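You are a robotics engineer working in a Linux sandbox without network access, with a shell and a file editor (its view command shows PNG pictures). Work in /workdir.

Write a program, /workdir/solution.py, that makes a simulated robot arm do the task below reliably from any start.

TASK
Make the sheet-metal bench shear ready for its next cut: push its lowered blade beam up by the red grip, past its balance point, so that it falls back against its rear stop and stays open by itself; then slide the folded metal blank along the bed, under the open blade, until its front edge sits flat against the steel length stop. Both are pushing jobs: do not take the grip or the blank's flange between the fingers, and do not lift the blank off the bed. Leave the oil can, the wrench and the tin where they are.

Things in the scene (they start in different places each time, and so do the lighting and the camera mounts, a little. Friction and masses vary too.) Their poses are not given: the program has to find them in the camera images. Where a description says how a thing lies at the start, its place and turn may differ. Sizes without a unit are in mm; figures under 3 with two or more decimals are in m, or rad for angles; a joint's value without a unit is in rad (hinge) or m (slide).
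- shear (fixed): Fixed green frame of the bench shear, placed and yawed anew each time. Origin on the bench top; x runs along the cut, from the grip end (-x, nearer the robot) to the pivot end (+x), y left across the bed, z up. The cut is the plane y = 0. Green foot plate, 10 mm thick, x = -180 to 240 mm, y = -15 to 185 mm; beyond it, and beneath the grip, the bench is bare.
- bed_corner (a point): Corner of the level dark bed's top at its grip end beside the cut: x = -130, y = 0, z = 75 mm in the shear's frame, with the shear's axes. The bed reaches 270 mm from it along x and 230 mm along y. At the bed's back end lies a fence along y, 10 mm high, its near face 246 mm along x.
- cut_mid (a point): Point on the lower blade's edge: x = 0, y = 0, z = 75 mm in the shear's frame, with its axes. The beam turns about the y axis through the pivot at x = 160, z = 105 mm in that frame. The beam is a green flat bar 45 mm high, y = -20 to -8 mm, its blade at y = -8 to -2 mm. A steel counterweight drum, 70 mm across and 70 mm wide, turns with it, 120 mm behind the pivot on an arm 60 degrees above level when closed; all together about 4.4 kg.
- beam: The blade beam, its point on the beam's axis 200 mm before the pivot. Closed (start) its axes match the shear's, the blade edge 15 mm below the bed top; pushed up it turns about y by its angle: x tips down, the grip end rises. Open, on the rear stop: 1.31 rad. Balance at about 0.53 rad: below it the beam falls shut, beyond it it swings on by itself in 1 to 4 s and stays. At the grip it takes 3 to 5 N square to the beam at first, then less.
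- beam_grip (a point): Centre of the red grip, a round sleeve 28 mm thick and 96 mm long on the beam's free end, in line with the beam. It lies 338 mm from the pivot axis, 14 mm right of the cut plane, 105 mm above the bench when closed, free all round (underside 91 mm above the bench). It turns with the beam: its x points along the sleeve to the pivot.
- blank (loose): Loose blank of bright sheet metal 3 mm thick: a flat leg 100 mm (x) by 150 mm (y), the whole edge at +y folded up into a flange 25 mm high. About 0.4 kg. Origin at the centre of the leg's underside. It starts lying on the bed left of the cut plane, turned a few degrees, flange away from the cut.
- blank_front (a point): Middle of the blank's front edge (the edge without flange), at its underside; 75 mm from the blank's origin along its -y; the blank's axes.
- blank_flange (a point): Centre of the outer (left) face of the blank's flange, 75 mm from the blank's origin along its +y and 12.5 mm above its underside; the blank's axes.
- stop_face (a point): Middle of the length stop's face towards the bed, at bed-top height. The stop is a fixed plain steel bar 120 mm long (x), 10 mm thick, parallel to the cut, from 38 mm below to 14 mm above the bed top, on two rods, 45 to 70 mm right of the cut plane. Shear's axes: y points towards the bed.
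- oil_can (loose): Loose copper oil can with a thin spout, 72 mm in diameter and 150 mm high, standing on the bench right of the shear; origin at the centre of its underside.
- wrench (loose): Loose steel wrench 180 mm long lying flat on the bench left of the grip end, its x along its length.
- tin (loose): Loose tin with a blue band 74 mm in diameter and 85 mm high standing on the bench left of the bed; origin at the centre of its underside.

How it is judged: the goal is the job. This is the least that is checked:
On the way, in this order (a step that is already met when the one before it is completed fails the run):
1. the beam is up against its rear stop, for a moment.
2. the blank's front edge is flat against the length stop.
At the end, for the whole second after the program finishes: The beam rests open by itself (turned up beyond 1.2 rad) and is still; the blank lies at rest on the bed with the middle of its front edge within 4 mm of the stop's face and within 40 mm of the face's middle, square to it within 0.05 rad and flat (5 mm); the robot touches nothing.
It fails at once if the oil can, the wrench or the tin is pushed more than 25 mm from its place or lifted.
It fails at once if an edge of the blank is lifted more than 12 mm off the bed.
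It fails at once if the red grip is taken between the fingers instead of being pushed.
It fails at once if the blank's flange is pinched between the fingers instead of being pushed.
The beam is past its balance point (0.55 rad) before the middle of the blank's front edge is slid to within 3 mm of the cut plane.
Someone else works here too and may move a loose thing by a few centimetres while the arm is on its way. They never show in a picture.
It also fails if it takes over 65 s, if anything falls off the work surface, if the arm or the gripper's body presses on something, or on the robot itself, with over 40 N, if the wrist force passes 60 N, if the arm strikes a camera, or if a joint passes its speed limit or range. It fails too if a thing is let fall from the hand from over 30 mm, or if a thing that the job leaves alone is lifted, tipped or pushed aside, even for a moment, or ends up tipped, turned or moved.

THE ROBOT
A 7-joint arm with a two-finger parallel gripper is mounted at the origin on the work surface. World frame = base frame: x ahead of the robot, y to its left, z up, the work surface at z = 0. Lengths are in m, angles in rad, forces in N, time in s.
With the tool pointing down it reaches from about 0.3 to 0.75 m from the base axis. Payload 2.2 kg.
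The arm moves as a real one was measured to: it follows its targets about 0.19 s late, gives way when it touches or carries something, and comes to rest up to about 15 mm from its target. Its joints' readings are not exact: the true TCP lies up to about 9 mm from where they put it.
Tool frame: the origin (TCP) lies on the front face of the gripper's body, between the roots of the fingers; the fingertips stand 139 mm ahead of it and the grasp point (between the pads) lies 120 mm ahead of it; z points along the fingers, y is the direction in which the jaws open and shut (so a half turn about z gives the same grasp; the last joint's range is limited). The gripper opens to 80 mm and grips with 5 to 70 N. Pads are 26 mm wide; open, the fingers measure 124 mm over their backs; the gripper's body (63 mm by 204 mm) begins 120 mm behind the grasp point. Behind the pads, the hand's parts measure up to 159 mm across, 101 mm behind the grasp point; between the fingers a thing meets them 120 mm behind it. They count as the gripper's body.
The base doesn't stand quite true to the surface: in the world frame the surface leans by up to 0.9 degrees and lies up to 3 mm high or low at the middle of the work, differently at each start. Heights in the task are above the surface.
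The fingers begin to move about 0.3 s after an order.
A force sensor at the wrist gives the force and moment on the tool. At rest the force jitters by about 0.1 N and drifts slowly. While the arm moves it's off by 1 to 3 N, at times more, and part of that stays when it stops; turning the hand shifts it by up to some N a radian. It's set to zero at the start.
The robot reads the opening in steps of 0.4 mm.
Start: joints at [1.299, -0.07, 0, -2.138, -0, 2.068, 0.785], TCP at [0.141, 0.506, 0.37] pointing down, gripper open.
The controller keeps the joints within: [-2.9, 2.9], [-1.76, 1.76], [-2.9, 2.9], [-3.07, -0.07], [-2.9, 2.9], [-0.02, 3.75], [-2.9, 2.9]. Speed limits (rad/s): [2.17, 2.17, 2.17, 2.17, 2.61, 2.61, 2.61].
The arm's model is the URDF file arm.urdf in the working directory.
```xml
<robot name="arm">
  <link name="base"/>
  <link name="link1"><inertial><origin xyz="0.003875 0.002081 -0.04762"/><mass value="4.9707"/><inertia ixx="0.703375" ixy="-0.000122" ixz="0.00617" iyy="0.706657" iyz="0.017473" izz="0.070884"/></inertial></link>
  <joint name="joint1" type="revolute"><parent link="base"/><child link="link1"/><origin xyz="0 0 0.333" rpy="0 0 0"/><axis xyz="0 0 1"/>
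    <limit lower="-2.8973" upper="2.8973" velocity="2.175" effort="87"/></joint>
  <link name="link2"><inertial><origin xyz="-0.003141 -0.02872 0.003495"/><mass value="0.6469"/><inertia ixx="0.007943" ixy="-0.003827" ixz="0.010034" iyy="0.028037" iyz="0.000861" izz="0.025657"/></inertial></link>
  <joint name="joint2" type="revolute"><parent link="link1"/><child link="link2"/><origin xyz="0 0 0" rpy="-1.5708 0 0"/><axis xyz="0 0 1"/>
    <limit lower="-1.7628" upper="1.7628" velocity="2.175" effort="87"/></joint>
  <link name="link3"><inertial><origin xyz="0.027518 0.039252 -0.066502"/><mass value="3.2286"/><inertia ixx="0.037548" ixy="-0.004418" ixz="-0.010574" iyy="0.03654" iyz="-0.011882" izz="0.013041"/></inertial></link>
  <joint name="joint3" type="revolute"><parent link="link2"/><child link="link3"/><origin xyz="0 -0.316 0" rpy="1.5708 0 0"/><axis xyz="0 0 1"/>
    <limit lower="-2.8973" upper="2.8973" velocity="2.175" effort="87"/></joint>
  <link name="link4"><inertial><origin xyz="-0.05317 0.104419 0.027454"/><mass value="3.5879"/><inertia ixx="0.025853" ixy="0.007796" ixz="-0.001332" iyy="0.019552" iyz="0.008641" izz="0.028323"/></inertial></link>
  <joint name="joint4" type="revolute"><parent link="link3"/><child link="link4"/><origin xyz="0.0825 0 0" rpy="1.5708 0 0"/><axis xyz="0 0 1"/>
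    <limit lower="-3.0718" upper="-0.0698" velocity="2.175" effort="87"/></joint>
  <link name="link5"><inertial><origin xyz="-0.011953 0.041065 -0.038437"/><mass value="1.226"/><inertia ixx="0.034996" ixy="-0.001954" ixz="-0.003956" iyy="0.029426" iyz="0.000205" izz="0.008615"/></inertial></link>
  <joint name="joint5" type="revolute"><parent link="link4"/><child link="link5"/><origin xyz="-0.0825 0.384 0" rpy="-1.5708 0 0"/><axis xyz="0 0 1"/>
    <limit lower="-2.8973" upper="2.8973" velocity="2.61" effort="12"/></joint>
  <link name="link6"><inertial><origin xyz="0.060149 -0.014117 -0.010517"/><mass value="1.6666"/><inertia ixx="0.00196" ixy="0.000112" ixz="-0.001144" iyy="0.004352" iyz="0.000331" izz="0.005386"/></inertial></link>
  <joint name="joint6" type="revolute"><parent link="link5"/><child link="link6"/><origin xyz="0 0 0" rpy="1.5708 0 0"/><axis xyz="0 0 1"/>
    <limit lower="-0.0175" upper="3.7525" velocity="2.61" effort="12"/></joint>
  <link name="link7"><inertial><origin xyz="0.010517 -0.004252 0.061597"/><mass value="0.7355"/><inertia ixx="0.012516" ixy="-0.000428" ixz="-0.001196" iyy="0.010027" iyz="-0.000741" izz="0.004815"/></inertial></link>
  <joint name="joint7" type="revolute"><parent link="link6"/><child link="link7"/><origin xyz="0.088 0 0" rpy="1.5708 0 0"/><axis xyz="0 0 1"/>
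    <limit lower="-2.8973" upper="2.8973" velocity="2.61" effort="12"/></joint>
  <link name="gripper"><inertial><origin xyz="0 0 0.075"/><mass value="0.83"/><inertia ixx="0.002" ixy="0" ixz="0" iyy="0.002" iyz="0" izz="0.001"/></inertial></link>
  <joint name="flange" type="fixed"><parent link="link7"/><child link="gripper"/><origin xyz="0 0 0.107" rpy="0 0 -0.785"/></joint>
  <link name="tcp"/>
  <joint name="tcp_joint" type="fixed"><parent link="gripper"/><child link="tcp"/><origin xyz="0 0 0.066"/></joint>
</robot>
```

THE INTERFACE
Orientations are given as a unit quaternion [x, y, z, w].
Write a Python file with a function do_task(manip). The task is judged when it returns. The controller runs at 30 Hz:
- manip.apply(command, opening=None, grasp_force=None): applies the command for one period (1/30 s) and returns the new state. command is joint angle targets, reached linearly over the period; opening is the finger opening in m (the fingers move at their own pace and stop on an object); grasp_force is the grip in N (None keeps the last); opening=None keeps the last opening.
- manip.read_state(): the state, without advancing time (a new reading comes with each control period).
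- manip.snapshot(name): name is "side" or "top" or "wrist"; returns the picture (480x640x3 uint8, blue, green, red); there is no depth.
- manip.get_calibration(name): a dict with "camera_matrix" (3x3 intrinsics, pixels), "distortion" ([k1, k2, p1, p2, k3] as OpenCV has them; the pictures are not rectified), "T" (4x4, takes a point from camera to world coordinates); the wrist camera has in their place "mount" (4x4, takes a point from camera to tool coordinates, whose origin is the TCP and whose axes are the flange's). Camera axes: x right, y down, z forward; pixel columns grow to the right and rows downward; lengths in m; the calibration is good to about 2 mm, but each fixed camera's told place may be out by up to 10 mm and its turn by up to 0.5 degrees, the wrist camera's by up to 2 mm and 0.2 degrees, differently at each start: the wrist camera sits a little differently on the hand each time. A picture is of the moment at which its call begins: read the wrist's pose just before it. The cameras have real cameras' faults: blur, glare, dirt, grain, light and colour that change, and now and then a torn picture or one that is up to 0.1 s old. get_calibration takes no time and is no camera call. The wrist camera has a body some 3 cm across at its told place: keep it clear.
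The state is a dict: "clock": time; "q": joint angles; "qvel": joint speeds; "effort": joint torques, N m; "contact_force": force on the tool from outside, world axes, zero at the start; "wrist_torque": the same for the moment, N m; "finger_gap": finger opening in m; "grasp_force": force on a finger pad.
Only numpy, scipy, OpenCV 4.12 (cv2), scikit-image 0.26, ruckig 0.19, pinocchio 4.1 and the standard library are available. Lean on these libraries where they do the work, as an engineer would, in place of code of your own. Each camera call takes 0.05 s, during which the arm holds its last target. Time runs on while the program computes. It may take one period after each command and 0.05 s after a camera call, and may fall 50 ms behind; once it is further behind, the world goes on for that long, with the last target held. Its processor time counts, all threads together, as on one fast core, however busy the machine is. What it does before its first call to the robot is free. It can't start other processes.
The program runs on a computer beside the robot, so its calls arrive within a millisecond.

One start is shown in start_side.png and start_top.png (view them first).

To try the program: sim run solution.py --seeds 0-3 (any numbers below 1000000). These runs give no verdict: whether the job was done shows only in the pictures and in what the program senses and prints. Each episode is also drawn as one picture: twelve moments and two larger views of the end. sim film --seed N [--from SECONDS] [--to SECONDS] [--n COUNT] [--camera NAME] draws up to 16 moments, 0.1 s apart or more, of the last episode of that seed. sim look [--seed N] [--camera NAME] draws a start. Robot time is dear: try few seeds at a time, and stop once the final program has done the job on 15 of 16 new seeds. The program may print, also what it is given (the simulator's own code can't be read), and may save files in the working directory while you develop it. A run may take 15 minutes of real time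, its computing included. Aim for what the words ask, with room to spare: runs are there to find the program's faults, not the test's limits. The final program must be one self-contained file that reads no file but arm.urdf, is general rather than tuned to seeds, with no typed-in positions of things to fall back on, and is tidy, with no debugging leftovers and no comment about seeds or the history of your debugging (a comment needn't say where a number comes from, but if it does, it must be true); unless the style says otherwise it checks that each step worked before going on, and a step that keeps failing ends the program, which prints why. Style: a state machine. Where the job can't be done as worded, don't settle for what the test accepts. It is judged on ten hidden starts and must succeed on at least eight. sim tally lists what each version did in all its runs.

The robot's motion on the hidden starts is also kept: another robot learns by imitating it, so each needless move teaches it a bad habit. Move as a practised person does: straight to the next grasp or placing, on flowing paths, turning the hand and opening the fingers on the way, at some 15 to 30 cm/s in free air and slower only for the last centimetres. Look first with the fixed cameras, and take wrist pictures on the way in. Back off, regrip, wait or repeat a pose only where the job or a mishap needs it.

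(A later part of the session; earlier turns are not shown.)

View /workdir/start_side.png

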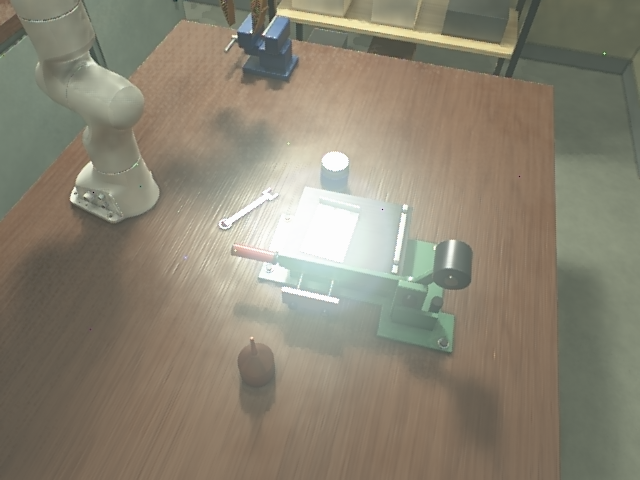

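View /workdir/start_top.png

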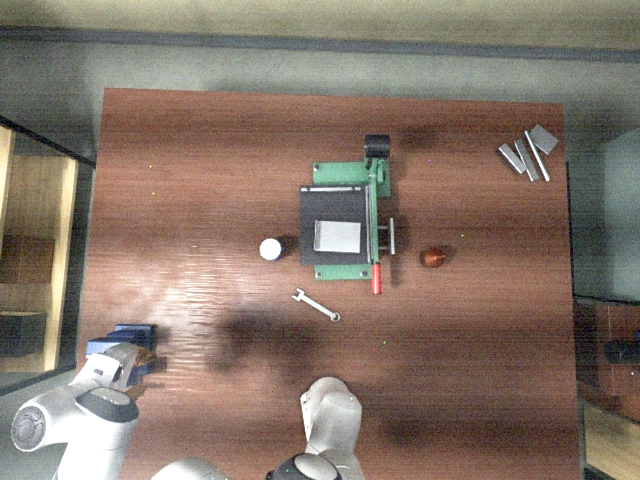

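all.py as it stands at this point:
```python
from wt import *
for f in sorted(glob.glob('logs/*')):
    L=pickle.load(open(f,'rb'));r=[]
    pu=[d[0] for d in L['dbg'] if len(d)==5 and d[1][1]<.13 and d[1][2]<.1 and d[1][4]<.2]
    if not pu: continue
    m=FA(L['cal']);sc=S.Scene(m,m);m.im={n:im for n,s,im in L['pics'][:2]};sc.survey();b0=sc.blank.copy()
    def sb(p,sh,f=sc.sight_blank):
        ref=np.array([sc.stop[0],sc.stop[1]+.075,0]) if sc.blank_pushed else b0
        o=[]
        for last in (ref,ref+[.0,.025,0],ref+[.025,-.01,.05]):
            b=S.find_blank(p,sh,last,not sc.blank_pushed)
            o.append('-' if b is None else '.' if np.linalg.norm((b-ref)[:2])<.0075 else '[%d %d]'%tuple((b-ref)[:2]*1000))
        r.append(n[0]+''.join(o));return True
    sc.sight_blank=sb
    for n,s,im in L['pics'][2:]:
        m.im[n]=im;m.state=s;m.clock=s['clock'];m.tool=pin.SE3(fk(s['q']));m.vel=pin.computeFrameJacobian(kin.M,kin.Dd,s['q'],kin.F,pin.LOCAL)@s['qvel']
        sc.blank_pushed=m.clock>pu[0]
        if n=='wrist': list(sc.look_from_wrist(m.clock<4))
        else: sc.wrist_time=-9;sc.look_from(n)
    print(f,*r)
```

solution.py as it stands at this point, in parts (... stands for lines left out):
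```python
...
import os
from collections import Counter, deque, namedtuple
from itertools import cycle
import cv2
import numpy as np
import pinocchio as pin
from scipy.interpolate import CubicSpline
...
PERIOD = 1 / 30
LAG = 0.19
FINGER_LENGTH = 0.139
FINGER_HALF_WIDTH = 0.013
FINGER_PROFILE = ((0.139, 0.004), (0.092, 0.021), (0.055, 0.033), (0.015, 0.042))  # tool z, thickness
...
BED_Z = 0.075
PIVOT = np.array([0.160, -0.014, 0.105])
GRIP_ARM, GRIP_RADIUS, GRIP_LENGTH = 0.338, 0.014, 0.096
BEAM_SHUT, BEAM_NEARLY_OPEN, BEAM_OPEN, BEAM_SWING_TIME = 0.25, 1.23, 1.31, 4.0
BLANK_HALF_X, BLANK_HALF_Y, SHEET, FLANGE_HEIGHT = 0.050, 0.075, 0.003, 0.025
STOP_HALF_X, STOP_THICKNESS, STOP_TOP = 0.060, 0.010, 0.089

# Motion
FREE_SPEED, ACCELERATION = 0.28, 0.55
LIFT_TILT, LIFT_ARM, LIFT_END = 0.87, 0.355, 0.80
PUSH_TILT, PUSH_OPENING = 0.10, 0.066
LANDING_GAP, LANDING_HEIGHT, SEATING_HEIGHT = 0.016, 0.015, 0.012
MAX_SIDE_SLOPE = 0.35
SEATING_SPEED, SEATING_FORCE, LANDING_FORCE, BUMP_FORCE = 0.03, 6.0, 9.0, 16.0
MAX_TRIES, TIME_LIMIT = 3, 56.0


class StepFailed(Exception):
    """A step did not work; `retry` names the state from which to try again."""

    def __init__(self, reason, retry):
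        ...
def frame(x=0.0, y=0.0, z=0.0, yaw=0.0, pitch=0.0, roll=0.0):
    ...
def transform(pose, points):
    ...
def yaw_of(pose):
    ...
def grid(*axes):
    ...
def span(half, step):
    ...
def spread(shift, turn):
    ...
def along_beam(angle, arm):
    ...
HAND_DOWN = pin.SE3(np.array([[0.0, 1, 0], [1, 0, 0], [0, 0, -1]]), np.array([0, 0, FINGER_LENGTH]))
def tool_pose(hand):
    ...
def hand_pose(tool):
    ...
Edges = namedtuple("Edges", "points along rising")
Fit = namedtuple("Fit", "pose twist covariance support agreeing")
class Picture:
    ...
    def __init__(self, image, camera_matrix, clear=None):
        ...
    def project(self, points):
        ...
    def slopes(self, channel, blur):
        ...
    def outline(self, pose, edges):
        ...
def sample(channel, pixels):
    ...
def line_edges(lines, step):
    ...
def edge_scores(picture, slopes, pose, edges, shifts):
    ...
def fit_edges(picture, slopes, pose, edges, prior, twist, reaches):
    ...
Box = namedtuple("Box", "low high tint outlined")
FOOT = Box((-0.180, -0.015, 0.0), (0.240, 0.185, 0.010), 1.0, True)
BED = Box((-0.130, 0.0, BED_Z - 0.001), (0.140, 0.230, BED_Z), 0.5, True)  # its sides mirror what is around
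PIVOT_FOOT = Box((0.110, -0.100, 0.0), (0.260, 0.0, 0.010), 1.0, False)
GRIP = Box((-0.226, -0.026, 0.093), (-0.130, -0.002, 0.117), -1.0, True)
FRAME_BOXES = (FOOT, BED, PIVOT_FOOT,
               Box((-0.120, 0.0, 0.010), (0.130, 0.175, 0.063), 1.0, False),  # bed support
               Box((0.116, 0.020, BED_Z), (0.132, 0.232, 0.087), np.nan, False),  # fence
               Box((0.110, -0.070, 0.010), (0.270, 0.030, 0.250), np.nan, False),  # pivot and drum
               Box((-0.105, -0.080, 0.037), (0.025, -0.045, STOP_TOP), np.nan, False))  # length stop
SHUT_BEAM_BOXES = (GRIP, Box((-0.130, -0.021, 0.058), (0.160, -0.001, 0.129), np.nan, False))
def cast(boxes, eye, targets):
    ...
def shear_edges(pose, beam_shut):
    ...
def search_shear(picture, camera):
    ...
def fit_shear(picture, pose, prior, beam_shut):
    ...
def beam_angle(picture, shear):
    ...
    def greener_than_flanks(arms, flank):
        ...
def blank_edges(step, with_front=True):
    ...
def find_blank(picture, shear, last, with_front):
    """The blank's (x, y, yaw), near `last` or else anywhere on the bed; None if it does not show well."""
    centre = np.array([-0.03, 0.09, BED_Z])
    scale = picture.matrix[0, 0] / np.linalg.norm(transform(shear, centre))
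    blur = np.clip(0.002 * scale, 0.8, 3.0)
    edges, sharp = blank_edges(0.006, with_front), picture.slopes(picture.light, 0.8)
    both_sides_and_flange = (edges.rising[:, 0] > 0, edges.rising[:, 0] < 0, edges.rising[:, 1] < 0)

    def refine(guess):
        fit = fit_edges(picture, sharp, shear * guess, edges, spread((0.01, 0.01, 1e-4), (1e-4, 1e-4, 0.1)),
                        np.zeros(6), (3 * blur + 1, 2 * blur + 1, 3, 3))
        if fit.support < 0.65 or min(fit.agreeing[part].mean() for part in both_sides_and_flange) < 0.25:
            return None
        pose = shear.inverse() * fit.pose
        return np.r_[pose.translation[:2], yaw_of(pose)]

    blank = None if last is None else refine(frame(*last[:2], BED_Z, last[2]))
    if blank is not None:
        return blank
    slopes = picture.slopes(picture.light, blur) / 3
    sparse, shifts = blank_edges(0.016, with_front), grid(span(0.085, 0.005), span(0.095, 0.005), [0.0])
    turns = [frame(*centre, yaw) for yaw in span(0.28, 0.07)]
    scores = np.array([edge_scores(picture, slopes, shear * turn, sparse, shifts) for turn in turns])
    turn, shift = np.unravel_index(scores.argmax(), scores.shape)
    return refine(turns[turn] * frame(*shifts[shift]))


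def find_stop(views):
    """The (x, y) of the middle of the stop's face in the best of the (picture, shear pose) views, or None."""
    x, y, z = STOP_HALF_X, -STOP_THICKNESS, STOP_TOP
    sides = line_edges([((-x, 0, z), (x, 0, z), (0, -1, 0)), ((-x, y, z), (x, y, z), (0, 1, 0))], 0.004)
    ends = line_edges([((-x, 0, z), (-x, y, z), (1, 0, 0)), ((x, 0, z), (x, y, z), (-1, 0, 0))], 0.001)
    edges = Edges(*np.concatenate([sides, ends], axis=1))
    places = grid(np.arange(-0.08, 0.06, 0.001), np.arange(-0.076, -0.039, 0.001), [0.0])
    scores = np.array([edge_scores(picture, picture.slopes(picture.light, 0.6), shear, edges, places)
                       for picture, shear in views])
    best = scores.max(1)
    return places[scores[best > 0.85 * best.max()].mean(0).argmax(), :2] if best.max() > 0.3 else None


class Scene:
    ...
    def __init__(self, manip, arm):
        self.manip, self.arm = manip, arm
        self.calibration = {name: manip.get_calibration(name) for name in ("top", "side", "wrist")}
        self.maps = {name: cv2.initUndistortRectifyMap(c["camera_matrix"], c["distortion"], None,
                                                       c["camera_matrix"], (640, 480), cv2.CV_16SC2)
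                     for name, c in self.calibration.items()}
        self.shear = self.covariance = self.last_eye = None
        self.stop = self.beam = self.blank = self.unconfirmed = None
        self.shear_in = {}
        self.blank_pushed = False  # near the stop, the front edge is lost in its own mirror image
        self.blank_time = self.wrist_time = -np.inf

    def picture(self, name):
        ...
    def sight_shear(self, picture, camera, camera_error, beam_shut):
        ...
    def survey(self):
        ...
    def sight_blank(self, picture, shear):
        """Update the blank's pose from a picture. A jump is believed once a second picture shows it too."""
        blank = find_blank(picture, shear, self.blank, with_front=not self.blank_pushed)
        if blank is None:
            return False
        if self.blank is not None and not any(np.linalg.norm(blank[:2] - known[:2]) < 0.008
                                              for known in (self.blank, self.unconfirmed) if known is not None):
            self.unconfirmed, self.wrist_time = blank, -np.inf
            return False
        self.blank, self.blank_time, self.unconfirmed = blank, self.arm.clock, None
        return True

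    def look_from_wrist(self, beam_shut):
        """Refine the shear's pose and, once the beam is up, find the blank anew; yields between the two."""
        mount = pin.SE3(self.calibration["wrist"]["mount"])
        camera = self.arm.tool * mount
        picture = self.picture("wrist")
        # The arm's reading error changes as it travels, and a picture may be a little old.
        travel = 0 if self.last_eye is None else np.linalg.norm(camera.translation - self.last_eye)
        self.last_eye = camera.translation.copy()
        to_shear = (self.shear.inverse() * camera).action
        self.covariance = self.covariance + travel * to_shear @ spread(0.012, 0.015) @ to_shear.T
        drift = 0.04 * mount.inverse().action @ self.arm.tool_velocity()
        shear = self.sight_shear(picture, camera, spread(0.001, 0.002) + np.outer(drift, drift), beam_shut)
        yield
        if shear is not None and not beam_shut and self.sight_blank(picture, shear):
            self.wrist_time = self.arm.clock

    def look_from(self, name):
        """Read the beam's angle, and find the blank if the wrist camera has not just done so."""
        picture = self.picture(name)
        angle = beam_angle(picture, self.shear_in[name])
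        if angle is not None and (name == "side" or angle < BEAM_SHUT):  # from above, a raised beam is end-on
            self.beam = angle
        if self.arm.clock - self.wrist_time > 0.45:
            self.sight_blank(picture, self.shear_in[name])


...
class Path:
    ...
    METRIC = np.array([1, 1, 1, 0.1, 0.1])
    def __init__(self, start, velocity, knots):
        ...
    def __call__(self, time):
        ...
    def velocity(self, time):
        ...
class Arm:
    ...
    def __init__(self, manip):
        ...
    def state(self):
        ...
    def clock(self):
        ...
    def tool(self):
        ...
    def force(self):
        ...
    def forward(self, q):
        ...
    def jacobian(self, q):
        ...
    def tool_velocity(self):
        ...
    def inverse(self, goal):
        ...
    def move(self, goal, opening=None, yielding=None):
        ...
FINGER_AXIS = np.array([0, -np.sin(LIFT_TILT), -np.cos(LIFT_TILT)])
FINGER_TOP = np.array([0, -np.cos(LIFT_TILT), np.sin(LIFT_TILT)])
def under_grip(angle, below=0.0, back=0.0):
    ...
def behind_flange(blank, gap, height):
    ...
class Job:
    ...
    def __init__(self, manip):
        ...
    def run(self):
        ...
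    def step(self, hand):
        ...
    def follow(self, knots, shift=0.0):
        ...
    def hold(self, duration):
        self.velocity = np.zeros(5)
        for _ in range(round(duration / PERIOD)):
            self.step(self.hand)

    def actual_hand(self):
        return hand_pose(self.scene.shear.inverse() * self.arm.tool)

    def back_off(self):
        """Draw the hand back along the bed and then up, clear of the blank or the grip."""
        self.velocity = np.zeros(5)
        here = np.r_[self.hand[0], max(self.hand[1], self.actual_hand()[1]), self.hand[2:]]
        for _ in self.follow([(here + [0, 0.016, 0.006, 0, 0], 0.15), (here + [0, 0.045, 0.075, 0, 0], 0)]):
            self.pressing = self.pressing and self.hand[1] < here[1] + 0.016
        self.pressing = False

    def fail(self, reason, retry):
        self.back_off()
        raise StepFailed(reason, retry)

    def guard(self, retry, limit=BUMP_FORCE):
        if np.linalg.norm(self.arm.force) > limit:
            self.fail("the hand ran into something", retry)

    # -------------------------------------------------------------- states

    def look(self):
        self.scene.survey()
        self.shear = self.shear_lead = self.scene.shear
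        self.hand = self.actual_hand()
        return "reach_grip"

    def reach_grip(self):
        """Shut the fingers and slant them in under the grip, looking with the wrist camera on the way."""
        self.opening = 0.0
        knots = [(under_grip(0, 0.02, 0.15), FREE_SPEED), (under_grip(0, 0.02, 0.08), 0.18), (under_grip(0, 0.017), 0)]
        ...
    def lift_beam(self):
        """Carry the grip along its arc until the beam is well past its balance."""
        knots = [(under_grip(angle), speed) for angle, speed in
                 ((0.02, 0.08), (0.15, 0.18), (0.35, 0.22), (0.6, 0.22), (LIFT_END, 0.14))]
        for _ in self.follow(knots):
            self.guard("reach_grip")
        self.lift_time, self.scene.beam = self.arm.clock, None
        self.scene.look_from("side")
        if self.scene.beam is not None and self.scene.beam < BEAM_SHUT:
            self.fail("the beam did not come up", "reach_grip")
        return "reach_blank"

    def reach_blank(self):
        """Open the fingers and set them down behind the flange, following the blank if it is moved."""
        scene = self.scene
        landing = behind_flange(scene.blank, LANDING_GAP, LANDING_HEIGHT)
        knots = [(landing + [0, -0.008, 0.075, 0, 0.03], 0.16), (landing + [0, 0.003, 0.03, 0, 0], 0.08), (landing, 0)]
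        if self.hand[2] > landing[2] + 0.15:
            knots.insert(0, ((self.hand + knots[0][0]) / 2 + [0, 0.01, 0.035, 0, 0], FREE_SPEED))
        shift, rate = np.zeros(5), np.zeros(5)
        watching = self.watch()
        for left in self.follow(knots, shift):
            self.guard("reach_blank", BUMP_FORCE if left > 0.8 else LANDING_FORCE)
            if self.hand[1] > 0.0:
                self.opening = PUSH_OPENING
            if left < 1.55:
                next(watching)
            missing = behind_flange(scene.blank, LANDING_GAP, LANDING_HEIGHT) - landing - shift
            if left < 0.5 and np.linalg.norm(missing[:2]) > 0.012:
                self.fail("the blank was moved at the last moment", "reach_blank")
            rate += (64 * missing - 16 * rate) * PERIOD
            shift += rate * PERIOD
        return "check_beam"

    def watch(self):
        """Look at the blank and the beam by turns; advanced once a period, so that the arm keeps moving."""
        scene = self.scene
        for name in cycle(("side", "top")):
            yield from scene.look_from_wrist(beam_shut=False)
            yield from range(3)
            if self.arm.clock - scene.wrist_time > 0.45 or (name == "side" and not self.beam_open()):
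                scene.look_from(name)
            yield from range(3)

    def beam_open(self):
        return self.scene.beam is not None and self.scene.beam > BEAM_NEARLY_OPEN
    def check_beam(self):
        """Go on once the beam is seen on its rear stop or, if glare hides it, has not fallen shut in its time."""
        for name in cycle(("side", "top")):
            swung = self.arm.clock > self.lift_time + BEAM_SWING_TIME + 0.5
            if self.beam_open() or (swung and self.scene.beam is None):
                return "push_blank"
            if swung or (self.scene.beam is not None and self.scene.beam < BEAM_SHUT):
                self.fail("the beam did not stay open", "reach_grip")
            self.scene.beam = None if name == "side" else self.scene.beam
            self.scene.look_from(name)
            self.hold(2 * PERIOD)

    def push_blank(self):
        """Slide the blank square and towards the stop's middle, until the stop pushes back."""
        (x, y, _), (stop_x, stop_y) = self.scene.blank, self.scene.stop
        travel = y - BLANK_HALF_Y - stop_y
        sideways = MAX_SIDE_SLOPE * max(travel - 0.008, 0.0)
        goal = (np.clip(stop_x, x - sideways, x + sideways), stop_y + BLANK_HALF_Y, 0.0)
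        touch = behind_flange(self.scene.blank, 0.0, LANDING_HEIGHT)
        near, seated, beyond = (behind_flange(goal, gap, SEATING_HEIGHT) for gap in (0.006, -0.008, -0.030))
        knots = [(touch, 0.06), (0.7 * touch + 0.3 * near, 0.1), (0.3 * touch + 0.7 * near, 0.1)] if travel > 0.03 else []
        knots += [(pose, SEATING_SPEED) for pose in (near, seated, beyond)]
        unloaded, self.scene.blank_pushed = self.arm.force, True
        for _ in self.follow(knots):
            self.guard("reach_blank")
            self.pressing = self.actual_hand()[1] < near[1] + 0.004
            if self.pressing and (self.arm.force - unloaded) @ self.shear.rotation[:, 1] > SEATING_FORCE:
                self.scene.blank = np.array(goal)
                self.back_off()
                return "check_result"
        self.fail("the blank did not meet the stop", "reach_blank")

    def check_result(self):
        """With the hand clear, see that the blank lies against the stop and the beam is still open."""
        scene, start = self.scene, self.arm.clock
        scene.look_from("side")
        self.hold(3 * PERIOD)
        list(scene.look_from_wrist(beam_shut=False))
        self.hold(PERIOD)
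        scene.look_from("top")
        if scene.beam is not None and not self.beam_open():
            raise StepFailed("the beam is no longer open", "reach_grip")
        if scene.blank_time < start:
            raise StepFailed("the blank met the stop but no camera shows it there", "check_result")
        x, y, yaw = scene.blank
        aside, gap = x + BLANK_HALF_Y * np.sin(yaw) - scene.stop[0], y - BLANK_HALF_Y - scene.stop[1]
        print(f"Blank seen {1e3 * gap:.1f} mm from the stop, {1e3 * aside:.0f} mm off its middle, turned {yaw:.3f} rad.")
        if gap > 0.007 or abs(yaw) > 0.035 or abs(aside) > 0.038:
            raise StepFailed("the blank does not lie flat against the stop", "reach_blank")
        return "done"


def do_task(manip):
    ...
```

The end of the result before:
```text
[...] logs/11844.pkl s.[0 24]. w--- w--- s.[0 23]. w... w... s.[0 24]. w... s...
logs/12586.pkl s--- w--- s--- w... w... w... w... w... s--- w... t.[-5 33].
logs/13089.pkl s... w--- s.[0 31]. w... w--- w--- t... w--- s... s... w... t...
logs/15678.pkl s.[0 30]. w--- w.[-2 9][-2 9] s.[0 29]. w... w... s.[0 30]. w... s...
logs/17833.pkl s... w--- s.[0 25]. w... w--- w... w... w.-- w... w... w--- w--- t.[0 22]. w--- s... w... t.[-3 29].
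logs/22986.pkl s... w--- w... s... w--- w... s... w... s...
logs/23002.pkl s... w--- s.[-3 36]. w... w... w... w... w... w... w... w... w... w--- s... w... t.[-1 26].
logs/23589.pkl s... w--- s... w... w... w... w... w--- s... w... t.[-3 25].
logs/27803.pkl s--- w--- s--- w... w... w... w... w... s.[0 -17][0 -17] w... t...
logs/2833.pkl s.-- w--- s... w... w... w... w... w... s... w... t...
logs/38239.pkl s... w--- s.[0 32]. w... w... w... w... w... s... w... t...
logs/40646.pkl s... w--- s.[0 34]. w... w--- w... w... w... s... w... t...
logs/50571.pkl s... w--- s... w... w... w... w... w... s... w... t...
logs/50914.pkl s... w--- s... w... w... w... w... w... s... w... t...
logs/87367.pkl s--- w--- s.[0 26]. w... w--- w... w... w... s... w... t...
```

```bash
cd /workdir; python - <<'E'
s=open('solution.py').read()
a=s.index('    def refine(guess)');b=s.index('def find_stop')
s=s[:a]+'''    def refine(guess):
        fit = fit_edges(picture, sharp, shear * guess, edges, spread((0.01, 0.01, 1e-4), (1e-4, 1e-4, 0.1)),
                        np.zeros(6), (3 * blur + 1, 2 * blur + 1, 3, 3))
        if fit.support < 0.65 or min(fit.agreeing[part].mean() for part in both_sides_and_flange) < 0.25:
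            return None, 0.0
        pose = shear.inverse() * fit.pose
        return np.r_[pose.translation[:2], yaw_of(pose)], fit.support

    tracked, support = (None, 0.0) if last is None else refine(frame(*last[:2], BED_Z, last[2]))
    if support > 0.92:
        return tracked
    slopes = picture.slopes(picture.light, blur) / 3
    sparse, shifts = blank_edges(0.016, with_front), grid(span(0.085, 0.005), span(0.095, 0.005), [0.0])
    turns = [frame(*centre, yaw) for yaw in span(0.28, 0.07)]
    scores = np.array([edge_scores(picture, slopes, shear * turn, sparse, shifts) for turn in turns])
    turn, shift = np.unravel_index(scores.argmax(), scores.shape)
    searched, other_support = refine(turns[turn] * frame(*shifts[shift]))
    return searched if other_support > support + 0.06 else tracked


'''+s[b:]
open('solution.py','w').write(s)
E
python all.py
```

```text
logs/10828.pkl s--- w--- s--- w... w--- w.-- t... w... w... s[-4 -21][-4 -21][-4 -21] w... t...
logs/11554.pkl s--- w--- s... w... w... w... w... w... w... w... w... w--- w--- s... w... t...
logs/11844.pkl s... w--- w--- s... w... w... s... w... s...
logs/12586.pkl s--- w--- s--- w... w... w... w... w... s--- w... t...
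logs/13089.pkl s... w--- s... w... w--- w--- t... w--- s... s... w... t...
logs/15678.pkl s... w--- w.[-2 9][-2 9] s... w... w... s... w... s...
logs/17833.pkl s... w--- s... w... w--- w... w... w.-- w... w... w--- w--- t... w--- s... w... t...
logs/22986.pkl s... w--- w... s... w--- w... s... w... s...
logs/23002.pkl s... w--- s... w... w... w... w... w... w... w... w... w... w--- s... w... t.[-1 26].
logs/23589.pkl s... w--- s... w... w... w... w... w--- s... w... t.[-3 25].
logs/27803.pkl s--- w--- s--- w... w... w... w... w... s[0 -17][0 -17][0 -17] w... t...
logs/2833.pkl s.-- w--- s... w... w... w... w... w... s... w... t...
logs/38239.pkl s... w--- s... w... w... w... w... w... s... w... t...
logs/40646.pkl s... w--- s... w... w--- w... w... w... s... w... t...
logs/50571.pkl s... w--- s... w... w... w... w... w... s... w... t...
logs/50914.pkl s... w--- s... w... w... w... w... w... s... w... t...
logs/87367.pkl s--- w--- s... w... w--- w... w... w... s... w... t...
```

```bash
cd /workdir; cat > fa.py <<'E'

# missed first lift, then blank belief 35 mm off
_ug=under_grip;_n=[0]
def under_grip(*a):
    return _ug(*a)+([0,.075,0,0,0] if _n[0]==0 else 0)
_rb=Job.reach_blank;_f=Job.fail
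def f(s,*a): _n[0]+=1;_f(s,*a)
Job.fail=f
def rb(s):
    s.scene.blank=s.scene.blank+[.025,-.028,.08];return _rb(s)
Job.reach_blank=rb
E
cat > fb.py <<'E'

# blank seems 30 mm further in until the hand is low
_fb=find_blank;_j=[];_off=np.array([.012,-.028,0])
def find_blank(p,sh,last,with_front):
    j=_j[0]
    if j.hand is not None and j.lift_time and j.hand[2]<.135: _off[:]=0
    b=_fb(p,sh,None if last is None else last-_off,with_front)
    return None if b is None else b+_off
def do_task(m):
    _j.append(Job(m));_j[0].run()
E
cat > fc.py <<'E'

# aim 45 mm to the side
_lk=Job.look
def lk(s):
    r=_lk(s);s.scene.stop=np.array([s.scene.blank[0]+.045,s.scene.stop[1]]);return r
Job.look=lk
E
for p in a:20 b:21 c:22; do cat solution.py dbg.py f${p%:*}.py logger.py > dev.py; sim run dev.py --seeds ${p#*:}; done
```

```text
seed 20: ran (17.58 s)
  peaks (forces smoothed over 0.04 s; joint_speed as a share of its limit): {'wrist_N': 7.74, 'joint_speed': 0.37}
  printed:
    0.10 reach_grip hand [-522.3  603.6  231.8 -314.7    0.2] F [0. 0. 0.] blank [-39.1 106.4 -46.2] stop [-41. -69.] None
    3.35 lift_beam hand [-197.1   64.9   53.9    2.   871.7] F [-0.3 -0.3 -1.4] blank [-39.1 106.4 -46.2] stop [-41. -69.] None
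    5.30 back_off hand [-107.5   46.4  304.3    6.3  868.7] F [-0.7  0.4  0.1] blank [-39.  108.8 -40.5] stop [-41. -69.] 0.0
    lift_beam failed: the beam did not come up; going back to reach_grip.
    6.23 reach_grip hand [-83.6  93.4 379.7  -2.7 872. ] F [-0.1  0.3  0.5] blank [-39.  108.8 -40.5] stop [-41. -69.] 0.0
    8.45 lift_beam hand [-197.9  -10.4   50.8   -2.4  869.7] F [-0.3 -0.2 -1.4] blank [-39.  108.8 -40.5] stop [-41. -69.] 0.0
    10.40 reach_blank hand [-109.4  -34.   310.8   -1.   881.6] F [-0.4 -1.3 -0.1] blank [-14.4  79.6  43.5] stop [-41. -69.] 0.84
    12.60 check_beam hand [-33.3 216.5  97.8 -34.6  81.2] F [-0.9  0.1 -0.9] blank [-39.2 108.2 -39.6] stop [-41. -69.] 1.3
    12.60 push_blank hand [-33.3 216.5  97.8 -34.6  81.2] F [-0.9  0.1 -0.9] blank [-39.2 108.2 -39.6] stop [-41. -69.] 1.3
    14.97 back_off hand [-42.1  92.6  87.3   4.1  98.3] F [-1.9  6.3  0.2] blank [-41.   6.   0.] stop [-41. -69.] 1.3
    16.00 check_result hand [-38.6 136.1 155.8   9.7 102.5] F [-0.4  1.   0.4] blank [-41.   6.   0.] stop [-41. -69.] 1.3
    Blank seen 0.8 mm from the stop, -3 mm off its middle, turned -0.005 rad.
    The beam is open and the blank lies against the stop.
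    logs/23589.pkl
seed 20 drawn, picture: /workdir/pics/film_32_20.png
1 run
seed 21: ran (15.93 s)
  peaks (forces smoothed over 0.04 s; joint_speed as a share of its limit): {'wrist_N': 15.29, 'joint_speed': 0.42}
  printed:
    0.10 reach_grip hand [-617.3  378.6  229.1 -104.2    0.5] F [0. 0. 0.] blank [-18.2  81.1  35. ] stop [-38. -47.] None
    3.28 lift_beam hand [-198.8  -12.1   53.2    2.9  872.6] F [ 0.5 -0.8 -0. ] blank [-18.2  81.1  35. ] stop [-38. -47.] None
    5.23 reach_blank hand [-105.8  -36.7  307.2   -1.   871. ] F [0.3 0.7 0.5] blank [-18.7  81.3  45. ] stop [-38. -47.] 0.84
    7.45 check_beam hand [-22.  193.   98.3  34.3  85.9] F [ 0.5 -0.4  2.5] blank [-20.   85.2  30.3] stop [-38. -47.] 1.3
    7.45 push_blank hand [-22.  193.   98.3  34.3  85.9] F [ 0.5 -0.4  2.5] blank [-20.   85.2  30.3] stop [-38. -47.] 1.3
    9.25 back_off hand [-39.2 108.3  96.    0.9  91.9] F [ 2.2  5.9 14. ] blank [-37.2  28.    0. ] stop [-38. -47.] 1.3
    10.25 check_result hand [-44.7 150.7 140.6  10.  107.3] F [-0.4 -1.1  0.8] blank [-37.2  28.    0. ] stop [-38. -47.] 1.3
    Blank seen 6.4 mm from the stop, -6 mm off its middle, turned 0.076 rad.
    check_result failed: the blank does not lie flat against the stop; going back to reach_blank.
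    10.53 reach_blank hand [-38.  154.5 160.1   4.6 102.3] F [0.3 0.2 0.9] blank [-50.2  34.4  75.7] stop [-38. -47.] 1.34
    11.78 check_beam hand [-63.6 137.5 101.   72.   99.9] F [ 0.4  0.2 -0.1] blank [-50.6  34.6  79.6] stop [-38. -47.] 1.34
    11.78 push_blank hand [-63.6 137.5 101.   72.   99.9] F [ 0.4  0.2 -0.1] blank [-50.6  34.6  79.6] stop [-38. -47.] 1.34
    13.32 back_off hand [-48.1 114.5  87.3  -3.7  97.4] F [-0.8  6.6  0. ] blank [-50.6  28.    0. ] stop [-38. -47.] 1.34
    14.35 check_result hand [-46.8 159.9 149.6   7.3 100.7] F [-0.5  0.8  0.9] blank [-50.6  28.    0. ] stop [-38. -47.] 1.34
    Blank seen 1.8 mm from the stop, -13 mm off its middle, turned -0.007 rad.
    The beam is open and the blank lies against the stop.
    logs/50571.pkl
seed 21 drawn, picture: /workdir/pics/film_33_21.png
1 run
seed 22: ran (12.33 s)
  peaks (forces smoothed over 0.04 s; joint_speed as a share of its limit): {'wrist_N': 8.22, 'joint_speed': 0.28}
  printed:
    0.10 reach_grip hand [-450.   576.1  230.1 -361.2    2.9] F [0. 0. 0.] blank [-57.2 109.5 -73.1] stop [-12.2 -47. ] None
    3.35 lift_beam hand [-196.8  -10.7   52.2    1.   871.1] F [ 0.6 -0.  -0.7] blank [-57.2 109.5 -73.1] stop [-12.2 -47. ] None
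    5.30 reach_blank hand [-108.3  -34.2  309.4    0.2  878.8] F [-0.4 -0.3  0.2] blank [-57.2 109.5 -73.1] stop [-12.2 -47. ] 0.8200000000000001
    7.55 check_beam hand [-52.  216.7  97.  -72.7  88.5] F [-0.7  0.  -0.1] blank [-58.4 108.6 -76. ] stop [-12.2 -47. ] 1.3
    7.55 push_blank hand [-52.  216.7  97.  -72.7  88.5] F [-0.7  0.  -0.1] blank [-58.4 108.6 -76. ] stop [-12.2 -47. ] 1.3
    9.72 back_off hand [-32.9 114.5  86.9   3.   95.7] F [-1.2  6.5 -0.3] blank [-33.  28.   0.] stop [-12.2 -47. ] 1.3
    10.75 check_result hand [-31.5 157.7 155.4   9.  101.7] F [0.2 0.3 0.5] blank [-33.  28.   0.] stop [-12.2 -47. ] 1.3
    Blank seen 1.9 mm from the stop, -25 mm off its middle, turned -0.004 rad.
    The beam is open and the blank lies against the stop.
    logs/11554.pkl
seed 22 drawn, picture: /workdir/pics/film_34_22.png
1 run
```

```bash
cd /workdir; python - <<'E'
s=open('solution.py').read()
def rep(a,b):
    global s
    assert s.count(a)==1,a
    s=s.replace(a,b)
rep("        self.blank_time = self.wrist_time = -np.inf\n","        self.blank_time, self.wrist_sees_blank = -np.inf, False\n")
rep("self.unconfirmed, self.wrist_time = blank, -np.inf","self.unconfirmed = blank")
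rep('''        if shear is not None and not beam_shut and self.sight_blank(picture, shear):
            self.wrist_time = self.arm.clock
''','''        self.wrist_sees_blank = shear is not None and not beam_shut and self.sight_blank(picture, shear)
''')
rep("        if self.arm.clock - self.wrist_time > 0.45:\n","        if not self.wrist_sees_blank:\n")
rep("and find the blank if the wrist camera has not just done so.","and find the blank if the last wrist picture did not show it.")
rep('''            yield from range(3)
            if self.arm.clock - scene.wrist_time > 0.45 or (name == "side" and not self.beam_open()):
                scene.look_from(name)
            yield from range(3)
''','''            yield
            if not scene.wrist_sees_blank or (name == "side" and not self.beam_open()):
                scene.look_from(name)
                yield from range(3)
            else:
                yield from range(5)
''')
rep('''    def back_off(self):
        """Draw the hand back along the bed and then up, clear of the blank or the grip."""
        self.velocity = np.zeros(5)
        here = np.r_[self.hand[0], max(self.hand[1], self.actual_hand()[1]), self.hand[2:]]
        for _ in self.follow([(here + [0, 0.016, 0.006, 0, 0], 0.15), (here + [0, 0.045, 0.075, 0, 0], 0)]):
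            self.pressing = self.pressing and self.hand[1] < here[1] + 0.016
        self.pressing = False

    def fail(self, reason, retry):
        self.back_off()
        raise StepFailed(reason, retry)

    def guard(self, retry, limit=BUMP_FORCE):
        if np.linalg.norm(self.arm.force) > limit:
            self.fail("the hand ran into something", retry)
''','''    def back_off(self):
        """Draw the hand back along the bed and then up, clear of the blank or the grip."""
        self.velocity = np.zeros(5)
        here = np.r_[self.hand[0], max(self.hand[1], self.actual_hand()[1]), self.hand[2:]]
        for _ in self.follow([(here + [0, 0.016, 0.006, 0, 0], 0.15), (here + [0, 0.045, 0.075, 0, 0], 0)]):
            self.pressing = self.pressing and self.hand[1] < here[1] + 0.016
        self.pressing = False

    def abort_landing(self, reason):
        """Go straight up, as the fingers may be on the flange or on the wrong side of it."""
        self.velocity, self.pressing = np.zeros(5), False
        for _ in self.follow([(self.hand + [0, 0, 0.04, 0, 0], 0.2), (self.hand + [0, 0.01, 0.1, 0, 0], 0)]):
            pass
        raise StepFailed(reason, "reach_blank")

    def fail(self, reason, retry):
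        self.back_off()
        raise StepFailed(reason, retry)

    def guard(self, retry):
        if np.linalg.norm(self.arm.force) > BUMP_FORCE:
            self.fail("the hand ran into something", retry)
''')
rep('''            self.guard("reach_blank", BUMP_FORCE if left > 0.8 else LANDING_FORCE)
''','''            self.guard("reach_blank")
''')
rep('''                self.fail("the blank was moved at the last moment", "reach_blank")
''','''                self.abort_landing("the blank was moved at the last moment")
''')
rep('''            self.guard("reach_blank")
            self.pressing =''','''            self.guard("reach_blank")
            held_up = self.actual_hand()[2] > BED_Z + LANDING_HEIGHT + 0.004
            if held_up and self.arm.force[2] > LANDING_FORCE:
                self.abort_landing("the fingers came down on the flange")
            self.pressing =''')
rep('''        for _ in self.follow(knots):
            self.guard("reach_blank")
            held_up''','''        for _ in self.follow(knots):
            self.guard("reach_blank")
            held_up''')
rep('''            if self.pressing and (self.arm.force - unloaded) @ self.shear.rotation[:, 1] > SEATING_FORCE:
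                self.scene.blank = np.array(goal)
''','''            if self.pressing and (self.arm.force - unloaded) @ self.shear.rotation[:, 1] > SEATING_FORCE:
                self.scene.blank = np.array(goal)
''')
rep("0.03, 6.0, 9.0, 16.0","0.03, 6.0, 4.0, 16.0")
rep('''        scene.look_from("side")
        self.hold(3 * PERIOD)
        list(scene.look_from_wrist(beam_shut=False))
        self.hold(PERIOD)
        scene.look_from("top")
''','''        self.hold(3 * PERIOD)
        list(scene.look_from_wrist(beam_shut=False))
        for name in ("side",) if scene.wrist_sees_blank else ("side", "top"):
            self.hold(PERIOD)
            scene.look_from(name)
''')
rep("self.scene.beam = None if name == \"side\" else self.scene.beam\n","self.scene.beam = None if name == \"side\" else self.scene.beam\n")
open('solution.py','w').write(s)
E
sed -i 's/sc.wrist_time=-9/sc.wrist_sees_blank=False/' all.py
sed 's/j.hand\[2\]<.135/j.hand[2]<.0905/' fb.py > fd.py
for p in b:21 d:21; do cat solution.py dbg.py f${p%:*}.py logger.py > dev.py; sim run dev.py --seeds ${p#*:}; done
```

```text
seed 21: ran (14.07 s)
  peaks (forces smoothed over 0.04 s; joint_speed as a share of its limit): {'wrist_N': 7.64, 'joint_speed': 0.42}
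  printed:
    0.10 reach_grip hand [-617.3  378.6  229.1 -104.2    0.5] F [0. 0. 0.] blank [-18.2  81.1  35. ] stop [-38. -47.] None
    3.28 lift_beam hand [-198.8  -12.1   53.2    2.9  872.6] F [ 0.5 -0.8 -0. ] blank [-18.2  81.1  35. ] stop [-38. -47.] None
    5.23 reach_blank hand [-105.8  -36.7  307.2   -1.   871. ] F [0.3 0.7 0.5] blank [-18.7  81.3  45. ] stop [-38. -47.] 0.84
    reach_blank failed: the blank was moved at the last moment; going back to reach_blank.
    7.98 reach_blank hand [-22.9 200.5 210.1  20.   92.3] F [0.5 1.2 1.4] blank [-29.9 110.1  30. ] stop [-38. -47.] 1.34
    9.30 check_beam hand [-32.4 214.7  99.7  25.5 103.7] F [0.2 0.5 0.3] blank [-30.9 112.   22.6] stop [-38. -47.] 1.34
    9.30 push_blank hand [-32.4 214.7  99.7  25.5 103.7] F [0.2 0.5 0.3] blank [-30.9 112.   22.6] stop [-38. -47.] 1.34
    11.50 back_off hand [-41.3 114.7  88.1   1.5  85.2] F [-0.4  6.7  0.6] blank [-38.  28.   0.] stop [-38. -47.] 1.34
    12.53 check_result hand [-37.9 159.  153.3   7.6  96.8] F [-0.6 -0.1  0.5] blank [-38.  28.   0.] stop [-38. -47.] 1.34
    Blank seen 1.7 mm from the stop, -6 mm off its middle, turned -0.003 rad.
    The beam is open and the blank lies against the stop.
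    logs/50571.pkl
seed 21 drawn, picture: /workdir/pics/film_35_21.png
1 run
seed 21: ran (16.37 s)
  peaks (forces smoothed over 0.04 s; joint_speed as a share of its limit): {'wrist_N': 7.72, 'joint_speed': 0.42}
  printed:
    0.10 reach_grip hand [-617.3  378.6  229.1 -104.2    0.5] F [0. 0. 0.] blank [-18.2  81.1  35. ] stop [-38. -47.] None
    3.28 lift_beam hand [-198.8  -12.1   53.2    2.9  872.6] F [ 0.5 -0.8 -0. ] blank [-18.2  81.1  35. ] stop [-38. -47.] None
    5.23 reach_blank hand [-105.8  -36.7  307.2   -1.   871. ] F [0.3 0.7 0.5] blank [-18.7  81.3  45. ] stop [-38. -47.] 0.84
    7.38 check_beam hand [-20.8 191.1  99.8  32.9  83.2] F [ 1.4 -0.2  0.1] blank [-17.7  80.1  24.2] stop [-38. -47.] 1.34
    7.38 push_blank hand [-20.8 191.1  99.8  32.9  83.2] F [ 1.4 -0.2  0.1] blank [-17.7  80.1  24.2] stop [-38. -47.] 1.34
    push_blank failed: the fingers came down on the flange; going back to reach_blank.
    8.35 reach_blank hand [-20.5 192.  181.2  19.3  97.6] F [ 1.1 -0.3  0.4] blank [-17.7  80.1  24.2] stop [-38. -47.] 1.34
    9.62 check_beam hand [-19.9 184.   98.7  23.9 108.3] F [0.5 0.4 1.5] blank [-17.3  76.5  17.4] stop [-38. -47.] 1.3
    9.62 push_blank hand [-19.9 184.   98.7  23.9 108.3] F [0.5 0.4 1.5] blank [-17.3  76.5  17.4] stop [-38. -47.] 1.3
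    push_blank failed: the fingers came down on the flange; going back to reach_blank.
    10.58 reach_blank hand [-16.6 185.3 180.2  18.4  92.8] F [ 0.4 -0.3  0.4] blank [-17.3  76.5  17.4] stop [-38. -47.] 1.3
    11.80 check_beam hand [-33.6 210.2  99.9  38.9  96.2] F [0.2 0.1 0.3] blank [-30.5 109.9  17.6] stop [-38. -47.] 1.32
    11.80 push_blank hand [-33.6 210.2  99.9  38.9  96.2] F [0.2 0.1 0.3] blank [-30.5 109.9  17.6] stop [-38. -47.] 1.32
    13.80 back_off hand [-41.1 115.   88.1   3.7  95.8] F [-0.   6.4  0.4] blank [-38.  28.   0.] stop [-38. -47.] 1.32
    14.83 check_result hand [-36.5 157.5 155.9  12.  103.9] F [-0.5  0.4  0.5] blank [-38.  28.   0.] stop [-38. -47.] 1.32
    Blank seen 1.6 mm from the stop, -5 mm off its middle, turned -0.003 rad.
    The beam is open and the blank lies against the stop.
    logs/50571.pkl
seed 21 drawn, picture: /workdir/pics/film_36_21.png
1 run
```

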